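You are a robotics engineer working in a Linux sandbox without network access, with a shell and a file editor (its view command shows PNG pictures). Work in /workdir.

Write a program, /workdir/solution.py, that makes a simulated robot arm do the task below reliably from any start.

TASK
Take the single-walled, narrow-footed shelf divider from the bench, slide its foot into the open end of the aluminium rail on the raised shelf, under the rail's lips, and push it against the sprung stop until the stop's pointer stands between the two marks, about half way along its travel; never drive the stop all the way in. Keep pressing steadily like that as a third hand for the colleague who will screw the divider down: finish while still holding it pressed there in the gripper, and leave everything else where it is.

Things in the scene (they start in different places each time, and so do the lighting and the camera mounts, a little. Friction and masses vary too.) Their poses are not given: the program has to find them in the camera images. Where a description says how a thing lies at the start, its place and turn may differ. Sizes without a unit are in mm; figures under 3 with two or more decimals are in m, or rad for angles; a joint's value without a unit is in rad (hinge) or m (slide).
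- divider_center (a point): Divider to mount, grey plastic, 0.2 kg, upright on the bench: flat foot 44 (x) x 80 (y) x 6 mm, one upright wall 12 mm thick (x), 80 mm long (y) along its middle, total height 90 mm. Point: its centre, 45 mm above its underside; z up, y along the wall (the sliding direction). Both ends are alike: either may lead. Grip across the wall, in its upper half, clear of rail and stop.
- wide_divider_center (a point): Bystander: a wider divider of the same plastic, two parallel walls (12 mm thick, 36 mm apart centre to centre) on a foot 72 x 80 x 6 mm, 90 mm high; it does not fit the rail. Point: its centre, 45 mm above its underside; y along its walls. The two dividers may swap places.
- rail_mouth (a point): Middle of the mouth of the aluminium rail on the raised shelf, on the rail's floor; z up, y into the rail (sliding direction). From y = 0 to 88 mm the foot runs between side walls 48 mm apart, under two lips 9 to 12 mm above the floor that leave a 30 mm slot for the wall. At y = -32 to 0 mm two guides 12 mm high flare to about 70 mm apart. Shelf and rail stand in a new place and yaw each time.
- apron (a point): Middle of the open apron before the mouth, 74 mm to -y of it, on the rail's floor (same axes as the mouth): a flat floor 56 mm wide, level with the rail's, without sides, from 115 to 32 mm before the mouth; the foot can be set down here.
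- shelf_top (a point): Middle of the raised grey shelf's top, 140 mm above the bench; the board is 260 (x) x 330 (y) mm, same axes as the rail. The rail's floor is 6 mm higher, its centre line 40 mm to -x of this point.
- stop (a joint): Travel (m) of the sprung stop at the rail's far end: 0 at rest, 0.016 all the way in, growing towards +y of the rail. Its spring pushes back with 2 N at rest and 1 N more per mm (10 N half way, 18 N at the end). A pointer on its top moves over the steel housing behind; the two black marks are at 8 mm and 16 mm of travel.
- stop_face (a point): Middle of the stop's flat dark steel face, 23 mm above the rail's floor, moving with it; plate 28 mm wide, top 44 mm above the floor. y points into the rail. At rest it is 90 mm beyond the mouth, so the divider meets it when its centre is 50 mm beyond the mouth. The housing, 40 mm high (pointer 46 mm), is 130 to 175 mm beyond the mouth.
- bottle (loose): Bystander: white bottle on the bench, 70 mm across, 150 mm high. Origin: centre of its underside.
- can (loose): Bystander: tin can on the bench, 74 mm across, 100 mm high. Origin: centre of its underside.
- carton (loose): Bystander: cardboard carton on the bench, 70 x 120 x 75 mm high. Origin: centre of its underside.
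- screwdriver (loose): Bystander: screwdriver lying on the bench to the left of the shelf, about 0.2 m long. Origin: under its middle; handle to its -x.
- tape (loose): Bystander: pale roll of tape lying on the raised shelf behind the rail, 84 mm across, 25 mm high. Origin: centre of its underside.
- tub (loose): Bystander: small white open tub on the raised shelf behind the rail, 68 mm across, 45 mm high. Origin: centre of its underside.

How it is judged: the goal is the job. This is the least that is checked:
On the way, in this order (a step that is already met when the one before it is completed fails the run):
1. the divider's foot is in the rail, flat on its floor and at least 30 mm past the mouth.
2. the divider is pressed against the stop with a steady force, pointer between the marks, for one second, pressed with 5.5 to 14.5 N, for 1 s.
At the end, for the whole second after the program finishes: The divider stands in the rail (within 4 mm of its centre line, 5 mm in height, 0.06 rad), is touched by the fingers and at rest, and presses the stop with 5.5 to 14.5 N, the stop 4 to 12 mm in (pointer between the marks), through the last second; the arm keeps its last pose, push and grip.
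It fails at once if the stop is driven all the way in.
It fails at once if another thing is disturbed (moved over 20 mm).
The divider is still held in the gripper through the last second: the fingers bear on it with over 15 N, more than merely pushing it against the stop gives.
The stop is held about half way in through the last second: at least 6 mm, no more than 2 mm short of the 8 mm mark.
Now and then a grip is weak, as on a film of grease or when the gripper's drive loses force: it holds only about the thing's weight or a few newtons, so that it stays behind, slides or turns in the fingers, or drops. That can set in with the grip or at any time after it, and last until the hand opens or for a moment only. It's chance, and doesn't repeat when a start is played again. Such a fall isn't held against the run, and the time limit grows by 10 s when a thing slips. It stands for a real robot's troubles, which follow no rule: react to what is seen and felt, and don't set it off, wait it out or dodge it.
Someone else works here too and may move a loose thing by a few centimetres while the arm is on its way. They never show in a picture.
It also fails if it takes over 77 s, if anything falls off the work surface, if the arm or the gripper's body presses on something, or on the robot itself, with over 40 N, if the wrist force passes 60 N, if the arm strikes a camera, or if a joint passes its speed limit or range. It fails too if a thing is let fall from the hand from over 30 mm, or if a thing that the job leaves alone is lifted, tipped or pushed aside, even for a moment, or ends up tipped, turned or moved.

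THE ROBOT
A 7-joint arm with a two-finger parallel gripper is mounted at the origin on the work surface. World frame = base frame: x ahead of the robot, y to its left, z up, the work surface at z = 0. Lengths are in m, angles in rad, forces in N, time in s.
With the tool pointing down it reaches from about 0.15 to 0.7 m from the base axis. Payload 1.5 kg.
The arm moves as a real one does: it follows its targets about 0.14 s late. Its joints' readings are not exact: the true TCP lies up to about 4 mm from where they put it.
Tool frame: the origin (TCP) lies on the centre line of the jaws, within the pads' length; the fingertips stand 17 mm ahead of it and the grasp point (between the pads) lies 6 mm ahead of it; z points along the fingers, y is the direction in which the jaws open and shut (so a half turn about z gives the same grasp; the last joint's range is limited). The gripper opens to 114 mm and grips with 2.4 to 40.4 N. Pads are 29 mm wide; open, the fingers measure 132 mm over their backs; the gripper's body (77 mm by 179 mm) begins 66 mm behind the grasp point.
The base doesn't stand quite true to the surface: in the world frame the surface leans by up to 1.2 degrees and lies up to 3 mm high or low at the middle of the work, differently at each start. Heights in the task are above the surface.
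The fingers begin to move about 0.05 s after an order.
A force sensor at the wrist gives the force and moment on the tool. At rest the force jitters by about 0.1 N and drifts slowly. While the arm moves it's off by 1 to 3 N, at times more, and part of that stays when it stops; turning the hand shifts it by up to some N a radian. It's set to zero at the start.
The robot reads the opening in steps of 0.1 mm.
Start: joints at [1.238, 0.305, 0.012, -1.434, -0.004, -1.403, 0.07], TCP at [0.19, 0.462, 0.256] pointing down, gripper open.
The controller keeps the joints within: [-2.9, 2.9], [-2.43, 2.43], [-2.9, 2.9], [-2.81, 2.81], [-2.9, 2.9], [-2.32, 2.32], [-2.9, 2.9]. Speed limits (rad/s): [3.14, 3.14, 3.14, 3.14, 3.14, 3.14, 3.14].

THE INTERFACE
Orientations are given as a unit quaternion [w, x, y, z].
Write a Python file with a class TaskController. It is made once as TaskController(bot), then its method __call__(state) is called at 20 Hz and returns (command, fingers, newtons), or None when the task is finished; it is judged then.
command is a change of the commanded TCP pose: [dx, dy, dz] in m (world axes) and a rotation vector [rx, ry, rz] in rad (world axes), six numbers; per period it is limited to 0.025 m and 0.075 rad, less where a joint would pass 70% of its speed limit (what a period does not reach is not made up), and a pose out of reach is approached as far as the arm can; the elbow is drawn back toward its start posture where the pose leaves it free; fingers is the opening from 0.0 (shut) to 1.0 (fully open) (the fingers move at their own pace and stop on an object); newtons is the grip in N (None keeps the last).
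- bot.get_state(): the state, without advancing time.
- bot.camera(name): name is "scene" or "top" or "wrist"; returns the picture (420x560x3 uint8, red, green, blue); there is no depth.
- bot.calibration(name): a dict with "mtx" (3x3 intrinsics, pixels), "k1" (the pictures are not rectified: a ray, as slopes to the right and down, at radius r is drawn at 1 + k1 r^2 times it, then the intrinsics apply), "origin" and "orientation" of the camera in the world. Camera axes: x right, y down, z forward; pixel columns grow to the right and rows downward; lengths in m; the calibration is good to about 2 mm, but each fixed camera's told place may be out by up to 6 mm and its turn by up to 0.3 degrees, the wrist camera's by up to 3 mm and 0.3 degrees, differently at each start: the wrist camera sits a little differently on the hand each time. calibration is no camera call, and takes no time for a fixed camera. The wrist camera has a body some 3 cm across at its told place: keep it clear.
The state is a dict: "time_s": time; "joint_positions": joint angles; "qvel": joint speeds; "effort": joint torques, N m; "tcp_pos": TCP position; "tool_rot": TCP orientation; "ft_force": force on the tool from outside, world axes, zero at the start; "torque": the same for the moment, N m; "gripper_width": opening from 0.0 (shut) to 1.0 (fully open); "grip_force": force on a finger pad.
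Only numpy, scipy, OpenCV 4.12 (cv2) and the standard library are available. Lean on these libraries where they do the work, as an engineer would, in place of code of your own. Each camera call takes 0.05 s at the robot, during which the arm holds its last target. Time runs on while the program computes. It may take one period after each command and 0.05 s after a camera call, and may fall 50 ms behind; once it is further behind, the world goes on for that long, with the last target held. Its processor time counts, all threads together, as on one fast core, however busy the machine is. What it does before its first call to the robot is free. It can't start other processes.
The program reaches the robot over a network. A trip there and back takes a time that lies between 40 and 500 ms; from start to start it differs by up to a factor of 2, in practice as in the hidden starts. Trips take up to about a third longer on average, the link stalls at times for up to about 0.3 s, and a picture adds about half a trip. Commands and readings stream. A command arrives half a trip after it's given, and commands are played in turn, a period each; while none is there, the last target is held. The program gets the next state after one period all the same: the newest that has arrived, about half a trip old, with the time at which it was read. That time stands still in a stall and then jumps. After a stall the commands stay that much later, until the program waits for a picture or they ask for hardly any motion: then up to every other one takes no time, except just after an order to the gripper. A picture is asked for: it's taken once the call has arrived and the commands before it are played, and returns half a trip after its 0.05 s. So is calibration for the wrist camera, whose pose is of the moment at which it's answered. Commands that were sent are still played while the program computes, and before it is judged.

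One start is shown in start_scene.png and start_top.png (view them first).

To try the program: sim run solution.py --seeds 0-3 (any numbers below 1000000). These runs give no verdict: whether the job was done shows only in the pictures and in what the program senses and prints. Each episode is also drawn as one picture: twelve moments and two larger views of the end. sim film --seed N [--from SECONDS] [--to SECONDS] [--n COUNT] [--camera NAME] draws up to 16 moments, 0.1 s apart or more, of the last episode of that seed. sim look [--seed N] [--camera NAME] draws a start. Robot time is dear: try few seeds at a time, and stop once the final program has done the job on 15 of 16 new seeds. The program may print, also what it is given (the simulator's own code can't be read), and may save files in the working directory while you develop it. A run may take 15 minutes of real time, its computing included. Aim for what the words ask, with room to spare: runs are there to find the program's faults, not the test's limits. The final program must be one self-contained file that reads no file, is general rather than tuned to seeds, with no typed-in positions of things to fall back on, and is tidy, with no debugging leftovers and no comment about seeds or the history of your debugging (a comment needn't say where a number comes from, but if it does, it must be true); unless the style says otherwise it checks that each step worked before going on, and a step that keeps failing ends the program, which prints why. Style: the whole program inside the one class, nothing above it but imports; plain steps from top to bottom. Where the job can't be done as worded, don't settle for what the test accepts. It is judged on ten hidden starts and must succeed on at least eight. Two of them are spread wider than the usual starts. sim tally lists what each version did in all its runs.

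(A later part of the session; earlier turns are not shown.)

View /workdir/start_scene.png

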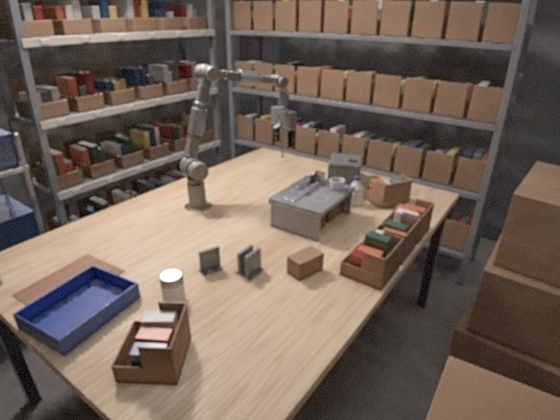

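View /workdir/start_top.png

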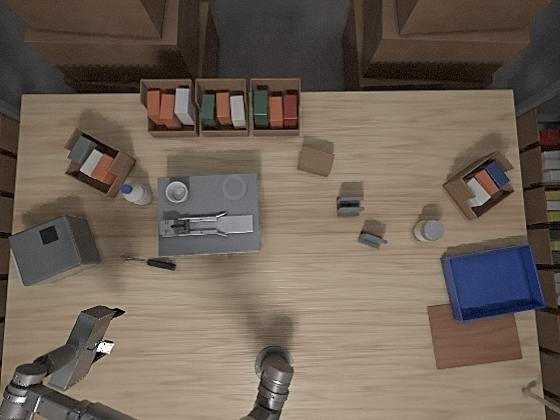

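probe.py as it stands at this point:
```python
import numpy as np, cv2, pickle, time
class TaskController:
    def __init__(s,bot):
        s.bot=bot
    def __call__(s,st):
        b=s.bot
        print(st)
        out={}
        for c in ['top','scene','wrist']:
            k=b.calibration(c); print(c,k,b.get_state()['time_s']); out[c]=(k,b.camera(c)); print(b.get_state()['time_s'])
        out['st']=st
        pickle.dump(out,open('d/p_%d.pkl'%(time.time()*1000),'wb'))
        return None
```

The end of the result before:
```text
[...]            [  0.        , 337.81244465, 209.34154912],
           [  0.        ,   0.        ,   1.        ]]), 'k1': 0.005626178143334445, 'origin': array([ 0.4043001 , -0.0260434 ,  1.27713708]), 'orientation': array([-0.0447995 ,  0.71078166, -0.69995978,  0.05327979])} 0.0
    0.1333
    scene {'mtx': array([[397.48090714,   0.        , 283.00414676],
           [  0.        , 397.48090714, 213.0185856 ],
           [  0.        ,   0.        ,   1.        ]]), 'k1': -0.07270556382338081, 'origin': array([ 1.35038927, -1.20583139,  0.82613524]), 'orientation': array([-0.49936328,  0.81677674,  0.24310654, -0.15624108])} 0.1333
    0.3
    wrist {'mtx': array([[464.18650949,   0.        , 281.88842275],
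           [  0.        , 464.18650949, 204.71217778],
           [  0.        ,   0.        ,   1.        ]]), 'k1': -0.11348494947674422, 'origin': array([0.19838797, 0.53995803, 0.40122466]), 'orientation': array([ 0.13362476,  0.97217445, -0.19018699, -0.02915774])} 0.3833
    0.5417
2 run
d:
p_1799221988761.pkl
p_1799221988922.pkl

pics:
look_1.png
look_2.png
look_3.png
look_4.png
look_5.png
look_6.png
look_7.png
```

```bash
cd /workdir; cat > a.py <<'E'
import numpy as np,pickle,glob,cv2
from scipy.spatial.transform import Rotation as R
np.set_printoptions(precision=4,suppress=True)
for f in sorted(glob.glob('d/p_*')):
    o=pickle.load(open(f,'rb')); st=o['st']; k=o['wrist'][0]
    Rt=R.from_quat(st['tool_rot'],scalar_first=True).as_matrix(); Rc=R.from_quat(k['orientation'],scalar_first=True).as_matrix()
    print(Rt,'\n',Rt.T@Rc,Rt.T@(k['origin']-st['tcp_pos']))
cv2.imwrite('m.png',cv2.resize(o['top'][1][130:310,180:460,::-1],None,fx=5,fy=5,interpolation=cv2.INTER_CUBIC))
E
python3 a.py
```

View /workdir/m.png

```text
[[ 0.3772  0.9261 -0.0058]
 [ 0.9261 -0.3772 -0.0001]
 [-0.0023 -0.0054 -1.    ]] 
 [[-0.0004 -0.9632 -0.2687]
 [ 1.     -0.0002 -0.0006]
 [ 0.0005 -0.2687  0.9632]] [ 0.0754 -0.0195 -0.1478]
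[[ 0.3779  0.9258 -0.0047]
 [ 0.9258 -0.3779 -0.001 ]
 [-0.0027 -0.004  -1.    ]] 
 [[-0.0004 -0.9633 -0.2686]
 [ 1.     -0.0003 -0.0005]
 [ 0.0004 -0.2686  0.9633]] [ 0.0754 -0.0195 -0.1479]
```

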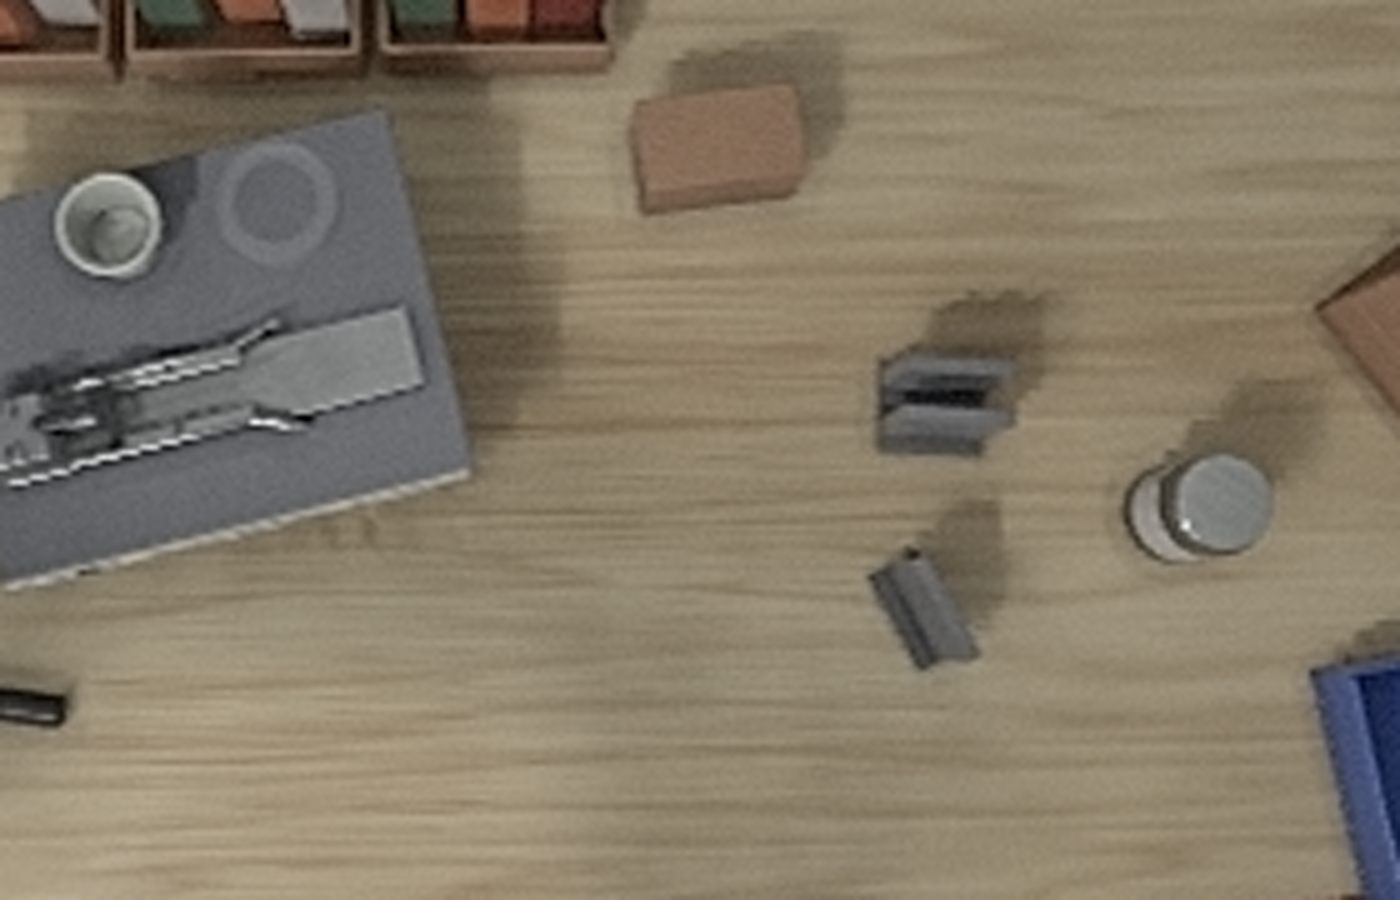

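```bash
cd /workdir; mkdir -p tops; for s in $(seq 10 39); do f=$(sim look --seed $s --camera top | awk '{print $2}'); mv $f tops/$s.png; done; for s in 1 2 3 4 5 6; do cp pics/look_$s.png tops/$s.png; done; python3 -c "
import cv2,numpy as np
I=[cv2.imread(f'tops/{i}.png')[110:330,110:470] for i in range(10,40)]
cv2.imwrite('m.png',np.vstack([np.hstack(I[k:k+5]) for k in range(0,30,5)]))
def ch(i):
    f=cv2.GaussianBlur(i.astype('f4'),(0,0),0.7)+4
    c=np.log(f[...,2]/f[...,0]); return np.clip(c*400+80,0,255).astype('u1')
cv2.imwrite('m2.png',np.vstack([np.hstack([ch(i) for i in I[k:k+5]]) for k in range(0,30,5)]))
"
```

View /workdir/m.png

View /workdir/m2.png

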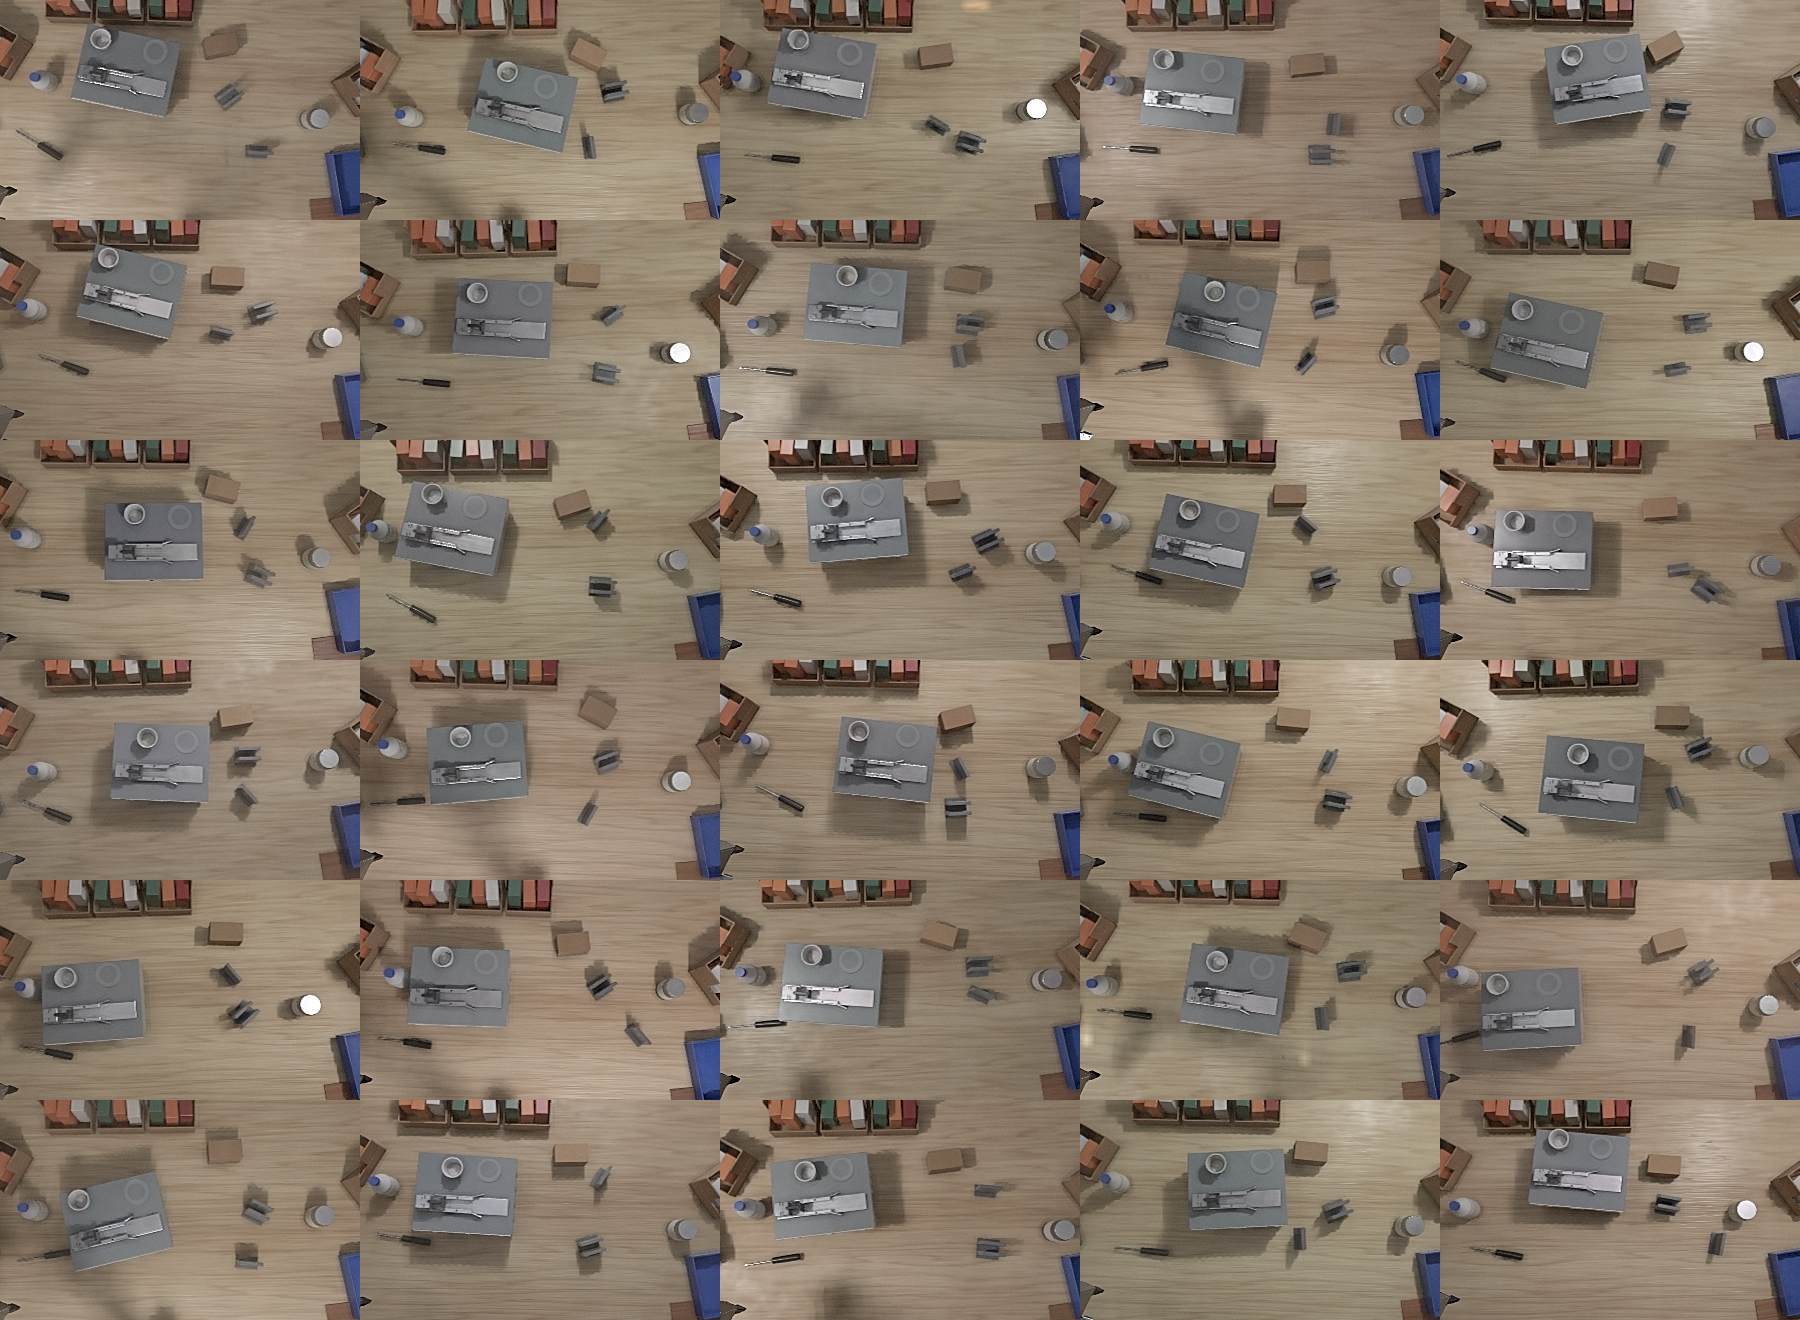

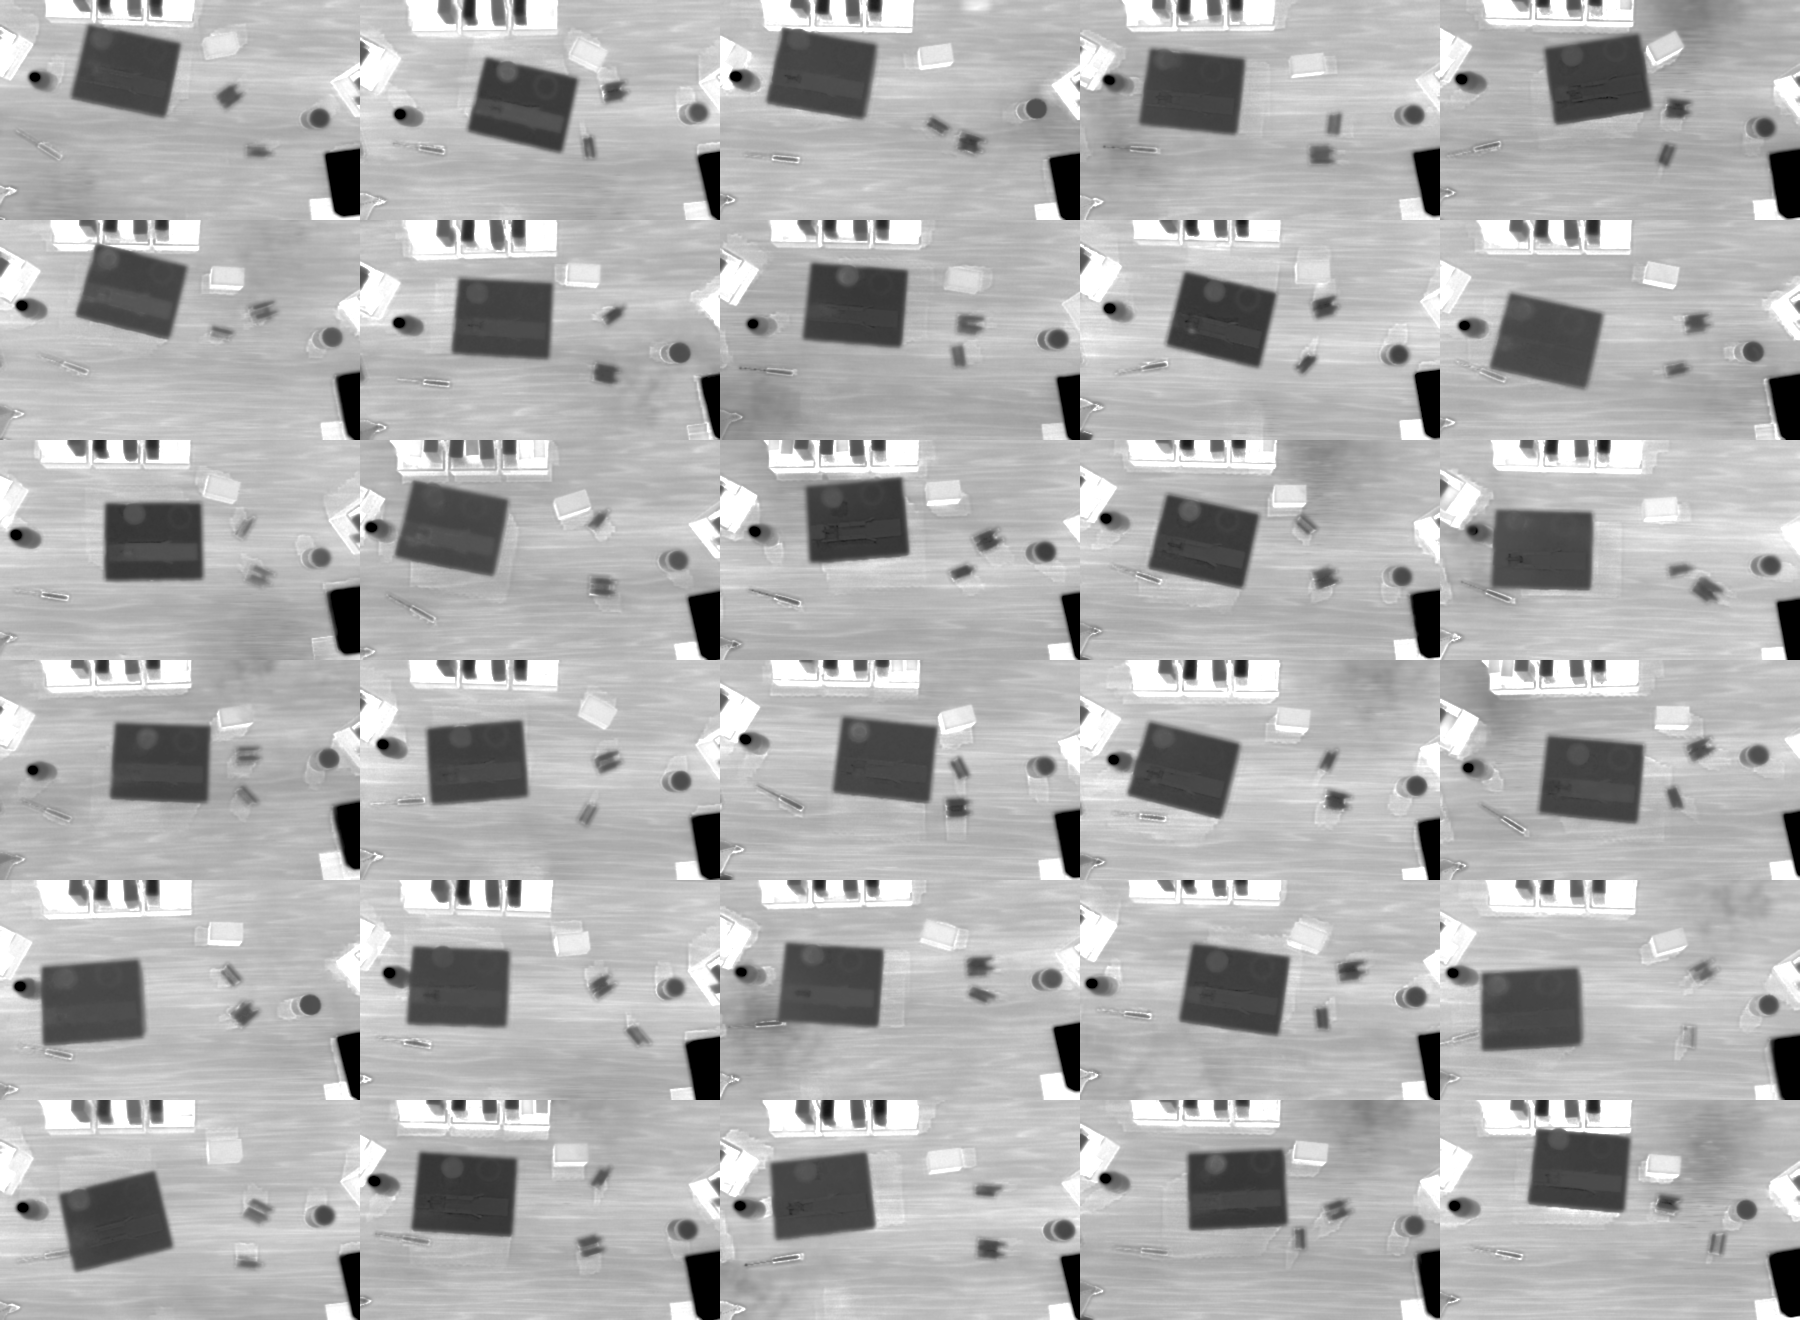

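```bash
cd /workdir; cat > probe.py <<'E'
import numpy as np, cv2, pickle, time
from scipy.spatial.transform import Rotation as Rot
class TaskController:
    def __init__(s,bot):
        s.bot=bot; s.steps=s.run(); s.fingers=1.0; s.newtons=40.; s.views=[]; s.log=[]
    def __call__(s,st):
        s.state=st; s.log.append((st,getattr(s,'pos',None)))
        c=next(s.steps,None)
        if c is None:
            pickle.dump((s.views,s.log),open('d/q_%.3f_%.3f.pkl'%tuple(s.shelf[:2]),'wb')); print(s.shelf); return None
        return c,s.fingers,s.newtons
    def look(s,name,tag=''):
        img=s.bot.camera(name); st=s.bot.get_state(); k=s.bot.calibration(name)
        v=dict(img=img,K=k['mtx'],k1=k['k1'],R=Rot.from_quat(k['orientation'],scalar_first=True).as_matrix(),t=k['origin'],st=st,tag=tag,cmd=s.pos.copy())
        s.views.append(v); return v
    def project(s,v,P):
        c=(P-v['t'])@v['R']; q=c[...,:2]/c[...,2:]; q=q*(1+v['k1']*(q**2).sum(-1,keepdims=True))
        return q*np.diag(v['K'])[:2]+v['K'][:2,2]
    def hold(s,n):
        for _ in range(n): yield np.zeros(6)
    def move(s,p,yaw,speed=.25):
        r=Rot.from_euler('xz',[np.pi,yaw]); d=np.array(p)-s.pos; w=(r*s.rot.inv()).as_rotvec()
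        n=int(max(np.linalg.norm(d)/speed,np.linalg.norm(w)/.8,.3)*20)+1
        u=np.diff(.5-.5*np.cos(np.linspace(0,np.pi,n+1)))
        for a in u:
            s.pos=s.pos+a*d; yield a*np.r_[d,w]
        s.rot=r
        yield from s.hold(8)
    def run(s):
        s.pos=s.state['tcp_pos'].copy(); s.rot=Rot.from_quat(s.state['tool_rot'],scalar_first=True)
        top=s.look('top','top'); s.look('scene','scene')
        f=cv2.GaussianBlur(top['img'].astype('f4'),(0,0),.7)+4; c=np.log(f[...,0]/f[...,2])
        g=np.stack(np.meshgrid(np.arange(.15,.8,.004),np.arange(-.6,.6,.004),indexing='ij'),-1)
        def rect(z):
            uv=s.project(top,np.dstack([g,np.full(g.shape[:2],z)])).astype('f4'); return cv2.remap(c,uv,None,1)
        m=rect(.14); wood=np.median(m); mask=(m<wood-.2).astype('u1')
        mask=cv2.morphologyEx(mask,cv2.MORPH_OPEN,np.ones((25,25),'u1'))
        n,l,stt,_=cv2.connectedComponentsWithStats(mask); P=g[l==1+np.argmax(stt[1:,4])].astype('f4')
        (x,y),(w,h),a=cv2.minAreaRect(P); a=np.radians((a+45)%90-45); s.shelf=np.array([x,y,a])
        m=rect(.045); n,l,stt,_=cv2.connectedComponentsWithStats((m<wood-.1).astype('u1'))
        B=[(stt[i,4],g[l==i].astype('f4')) for i in range(1,n) if 60<stt[i,4]<900 and -.42<g[l==i][:,1].mean()<y-.1]
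        print([(b[0],b[1].mean(0)) for b in B])
        B.sort(key=lambda b:b[0]); P=B[0][1]; dc=P.mean(0); e=np.linalg.eigh(np.cov(P.T))[1][:,1]; dy=np.arctan2(e[1],e[0])%np.pi
        if dy>2.2: dy-=np.pi
        ex=np.array([np.cos(a),np.sin(a),0]); ey=np.array([-np.sin(a),np.cos(a),0]); o=np.array([x,y,0])-.04*ex; z=np.array([0,0,1.])
        yield from s.move(s.pos+.08*z,1.2)
        for yy,zz in [(0.03,.36),(-.04,.36),(0.05,.23),(-.03,.23),(-.1,.25)]:
            yield from s.move(o+yy*ey+zz*z,a+np.pi/2); s.look('wrist','rail')
        yield from s.move(o-.1*ey+.3*z,a+np.pi/2)
        yield from s.move([*dc,.3],dy); s.look('wrist','div')
        yield from s.move([*dc,.19],dy); s.look('wrist','div')
        yield from s.move([*dc,.125],dy); s.look('wrist','div')
        s.fingers=0; yield from s.hold(30); s.look('wrist','shut')
E
sim run probe.py --seeds 33-34;sim run probe.py --seeds 1; ls d pics
```

```text
seed 33: ran (16.09 s)
  peaks (forces smoothed over 0.04 s; joint_speed as a share of its limit): {'wrist_N': 3.6, 'joint_speed': 0.37}; upsets: ['divider was moved 18 mm at 11.5 s']
  printed:
    [(np.int32(208), array([ 0.41542318, -0.26244232], dtype=float32)), (np.int32(352), array([ 0.58963656, -0.36439762], dtype=float32))]
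    [ 0.50901544  0.04412302 -0.12435537]
seed 34: ran (17.19 s)
  peaks (forces smoothed over 0.04 s; joint_speed as a share of its limit): {'wrist_N': 3.57, 'joint_speed': 0.63}
  printed:
    [(np.int32(279), array([ 0.6108033, -0.3616343], dtype=float32))]
    [0.45262432 0.24213812 0.05258319]
seed 33 drawn, picture: /workdir/pics/film_4_33.png
seed 34 drawn, picture: /workdir/pics/film_4_34.png
2 run
seed 1: ran (16.27 s)
  peaks (forces smoothed over 0.04 s; joint_speed as a share of its limit): {'wrist_N': 3.63, 'joint_speed': 0.4}
  printed:
    [(np.int32(255), array([ 0.40808615, -0.31146657], dtype=float32)), (np.int32(372), array([ 0.56107545, -0.33191383], dtype=float32))]
    [0.60072559 0.1974621  0.21406051]
seed 1 drawn, picture: /workdir/pics/film_5_1.png
1 run
d:
p_1799221988761.pkl
p_1799221988922.pkl
q_0.453_0.242.pkl
q_0.509_0.044.pkl
q_0.601_0.197.pkl

pics:
film_4_33.png
film_4_34.png
film_5_1.png
look_1.png
look_2.png
look_3.png
look_4.png
look_5.png
look_6.png
look_7.png
```

```bash
cd /workdir; cat > a.py <<'E'
import numpy as np,pickle,glob,cv2
np.set_printoptions(precision=4,suppress=True)
for i,f in enumerate(sorted(glob.glob('d/q_*'))):
    V,L=pickle.load(open(f,'rb'))
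    I=[v['img'][...,::-1] for v in V[2:]]
    cv2.imwrite(f'm{i}.png',np.vstack([np.hstack(I[k:k+3]) for k in (0,3,6)]))
    for v in V[2:]: print(v['tag'],v['st']['time_s'],(v['st']['tcp_pos']-v['cmd'])*1000,v['st']['ft_force'],v['st']['gripper_width'],v['st']['grip_force'])
print([round(s['gripper_width'],3) for s,_ in L[-32:]])
for s,p in L[60:110]: print(s['time_s'],(s['tcp_pos']-p)*1000,s['ft_force'])
E
python3 a.py
```

View /workdir/m0.png

View /workdir/m1.png

View /workdir/m2.png

```text
rail 2.975 [1.9938 0.5274 4.737 ] [ 0.3778 -0.399  -0.5012] 0.9995798319327732 0.0
rail 4.0667 [ 3.2193 -0.4137  3.9398] [-0.0577 -0.4105 -0.8422] 0.9995798319327732 0.0
rail 5.4667 [ 3.1496 -1.4392  4.8549] [ 0.572  -0.5617 -0.4607] 0.9995798319327732 0.0
rail 6.5667 [ 3.072  -0.7558  3.7461] [ 0.556  -0.0934 -0.8668] 0.9995798319327732 0.0
rail 7.6583 [ 3.3201 -0.516   4.0462] [ 0.1651 -0.2658 -0.3166] 0.9995798319327732 0.0
div 11.3583 [-3.2522  1.4156 -0.3732] [ 0.3927 -0.1967 -0.4462] 0.9995798319327732 0.0
div 12.55 [-3.0295  2.6127  0.8823] [-0.0974 -0.1723 -0.3226] 0.9995798319327732 0.0
div 13.65 [-2.435   3.0395  1.1038] [ 0.4901 -0.2342 -0.3659] 0.9995798319327732 0.0
shut 15.7167 [-2.5203  2.9893  0.2966] [ 0.4361 -0.2894 -0.4862] 0.003781512605042017 0.0
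rail 3.5333 [ 3.8662 -0.2593  4.3143] [-0.2241 -0.388  -0.4541] 0.9995798319327732 0.0
rail 4.5083 [ 3.8543 -0.1063  4.0516] [-0.188  -0.0033 -0.1342] 0.9995798319327732 0.0
rail 5.7917 [ 3.6234 -0.0824  4.9255] [-0.0875 -0.238  -0.5574] 0.9995798319327732 0.0
rail 6.9 [ 3.7246 -1.5074  4.0446] [-0.3519 -0.119  -0.6753] 0.9995798319327732 0.0
rail 7.875 [ 3.1577 -0.4451  3.69  ] [-0.2563 -0.3416 -0.8159] 0.9995798319327732 0.0
div 10.9 [ 4.9155 -1.0509  4.2985] [ 0.633   0.1468 -0.4082] 0.9995798319327732 0.0
div 11.9833 [ 3.9035 -0.7736  4.7994] [ 0.5418  0.0642 -0.5048] 0.9995798319327732 0.0
div 12.9583 [ 3.7564 -0.6962  3.618 ] [ 0.852  -0.0031 -0.3803] 0.9995798319327732 0.0
shut 14.6917 [ 3.704  -0.6754  4.2037] [ 0.9303  0.0187 -0.5159] 0.003781512605042017 0.0
rail 3.4333 [2.1995 2.7173 2.4973] [0.8838 2.3412 0.129 ] 0.9995798319327732 0.0
rail 4.4333 [ 3.6888 -0.2744  1.7547] [1.271  1.2366 0.1494] 0.9995798319327732 0.0
rail 5.75 [3.2449 0.1931 2.9461] [ 1.1076  1.7923 -0.0329] 0.9995798319327732 0.0
rail 6.75 [ 3.6107 -0.8881  1.4718] [1.2618 0.83   0.1973] 0.9995798319327732 0.0
rail 7.75 [ 2.921  -0.1206  1.5452] [1.1436 0.8392 0.4721] 0.9995798319327732 0.0
div 10.9667 [ 4.3743 -0.3926  1.6049] [-1.3759 -0.5545  0.2104] 0.9995798319327732 0.0
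div 12.0833 [ 3.6916 -0.5085  2.6163] [-1.2978 -0.6981 -0.2338] 0.9995798319327732 0.0
div 13.0833 [ 3.4968 -0.3883  1.3579] [-1.5658 -0.4302  0.0603] 0.9995798319327732 0.0
shut 14.8417 [ 3.4692 -0.3554  2.0106] [-1.4635 -0.5084  0.0777] 0.003781512605042017 0.0
[1.0, 1.0, 1.0, 1.0, 0.996, 0.967, 0.924, 0.877, 0.828, 0.779, 0.73, 0.681, 0.63, 0.581, 0.532, 0.483, 0.434, 0.383, 0.334, 0.285, 0.236, 0.185, 0.136, 0.087, 0.038, 0.014, 0.005, 0.004, 0.004, 0.004, 0.004, 0.004]
3.5583 [2.1013 4.5563 2.5189] [ 1.1683  1.3867 -0.1989]
3.6083 [ 0.197  13.7582  2.4294] [ 1.2907  1.5771 -0.251 ]
3.6583 [-2.6379 27.1927  2.3335] [ 1.1734  1.5717 -0.362 ]
3.7083 [-5.6064 41.5826  2.3482] [ 0.8324  2.2607 -0.1308]
3.7583 [-7.0169 51.9927  1.9333] [1.3424 3.1523 0.27  ]
3.8083 [-6.3298 54.0126  0.3987] [ 1.216   2.3334 -0.2526]
3.8583 [-3.4526 46.6475 -0.6363] [ 0.5877  2.5264 -1.0895]
3.9083 [ 0.1597 33.4958 -0.8834] [-0.1094  1.8266 -0.8408]
3.9583 [ 2.578  19.7171 -0.8469] [ 0.3783  1.5645 -2.052 ]
4.0083 [ 4.4219  5.954  -0.7729] [ 0.9118  0.9612 -1.4395]
4.0583 [ 6.3479 -4.4753 -0.0648] [ 2.9381 -3.1028  0.6497]
4.1083 [ 5.7905 -3.8758  0.1   ] [ 1.843  -0.2187  0.1041]
4.1583 [ 4.9925 -0.5363  0.0805] [1.59   1.8081 0.1151]
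4.2083 [4.7789 2.0818 0.317 ] [1.8046 0.8706 0.0334]
4.2583 [3.9412 3.7497 0.6433] [ 0.8334  2.6728 -0.1023]
4.5667 [ 3.7399 -2.0373  3.8637] [ 1.0938  1.3255 -0.0402]
4.6167 [ 4.5443 -5.6268  9.458 ] [1.2562 1.3392 0.042 ]
4.6667 [  5.7612 -11.429   18.3097] [1.3469 1.1766 0.0694]
4.7167 [  7.3942 -19.0611  29.3828] [1.2107 1.1295 0.5447]
4.7667 [  9.585  -27.907   40.9305] [1.3958 1.1097 0.939 ]
4.8167 [ 11.4571 -36.2765  51.4607] [1.0173 0.4803 0.724 ]
4.8667 [ 13.0106 -41.8214  60.11  ] [1.7046 0.7702 1.058 ]
4.9167 [ 13.8861 -44.7414  65.6071] [0.7117 1.2515 0.5714]
4.9667 [ 14.3197 -45.7206  67.4163] [ 0.8517 -0.5483  1.2842]
5.0167 [ 14.0985 -44.0518  65.3317] [ 0.6433 -0.1086  1.5061]
5.0667 [ 13.1241 -39.645   59.635 ] [ 0.457   1.0471 -0.2887]
5.1167 [ 11.187  -33.0261  51.8997] [ 1.0902  0.9556 -0.5596]
5.1667 [  8.6635 -23.8917  41.6431] [0.8235 0.4716 0.4508]
5.2167 [  5.73   -13.0475  30.0004] [ 0.4305  4.2805 -1.0837]
5.2667 [ 4.0378 -6.8699 20.3352] [ 1.5789  1.8842 -1.9532]
5.3167 [ 2.7207 -2.8223 13.5602] [ 0.3862  1.2466 -0.5619]
5.3667 [2.0701 0.1384 9.4858] [ 0.7564  1.8146 -0.7705]
5.4167 [2.2408 0.8312 7.3078] [ 1.0027  1.4999 -0.669 ]
5.4667 [2.6882 0.6579 6.0907] [1.0375 1.3295 0.0166]
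5.5167 [2.9102 0.6415 5.2448] [1.1184 1.2633 0.3531]
5.5667 [2.9641 0.7861 4.5534] [1.623  1.6942 0.2994]
5.875 [2.595  3.583  2.4112] [1.006  1.2666 0.0663]
5.925 [ 0.2869 14.2914  2.2821] [ 0.9398  1.4419 -0.1016]
5.975 [-3.0797 29.8604  2.1758] [0.7965 1.5406 0.1062]
6.025 [-6.6987 46.4703  1.8011] [0.838  2.2336 0.4648]
6.075 [-9.1951 58.545   0.5083] [1.0851 2.1064 1.2   ]
6.125 [-9.2788 61.7682 -1.3853] [ 0.7703  3.6687 -0.4668]
6.175 [-6.1964 53.533  -2.3412] [ 1.2726  2.9353 -0.0452]
6.225 [-2.7759 37.4925 -2.4762] [0.7726 2.9746 0.5715]
6.275 [ 0.0417 21.1758 -2.4133] [1.1913 1.6156 0.8038]
6.325 [ 2.9187  4.9542 -2.327 ] [ 0.7899 -0.8682 -2.043 ]
6.375 [ 5.6204 -5.9997 -1.5862] [ 1.9891 -2.33    0.161 ]
6.425 [ 5.0803 -5.7045 -1.3315] [2.1175 0.0553 0.5456]
6.475 [ 3.9664 -1.8903 -1.1491] [ 1.2744 -0.0728 -0.056 ]
6.525 [ 3.7038  1.6155 -0.7217] [ 1.5784  1.2428 -0.0224]
```

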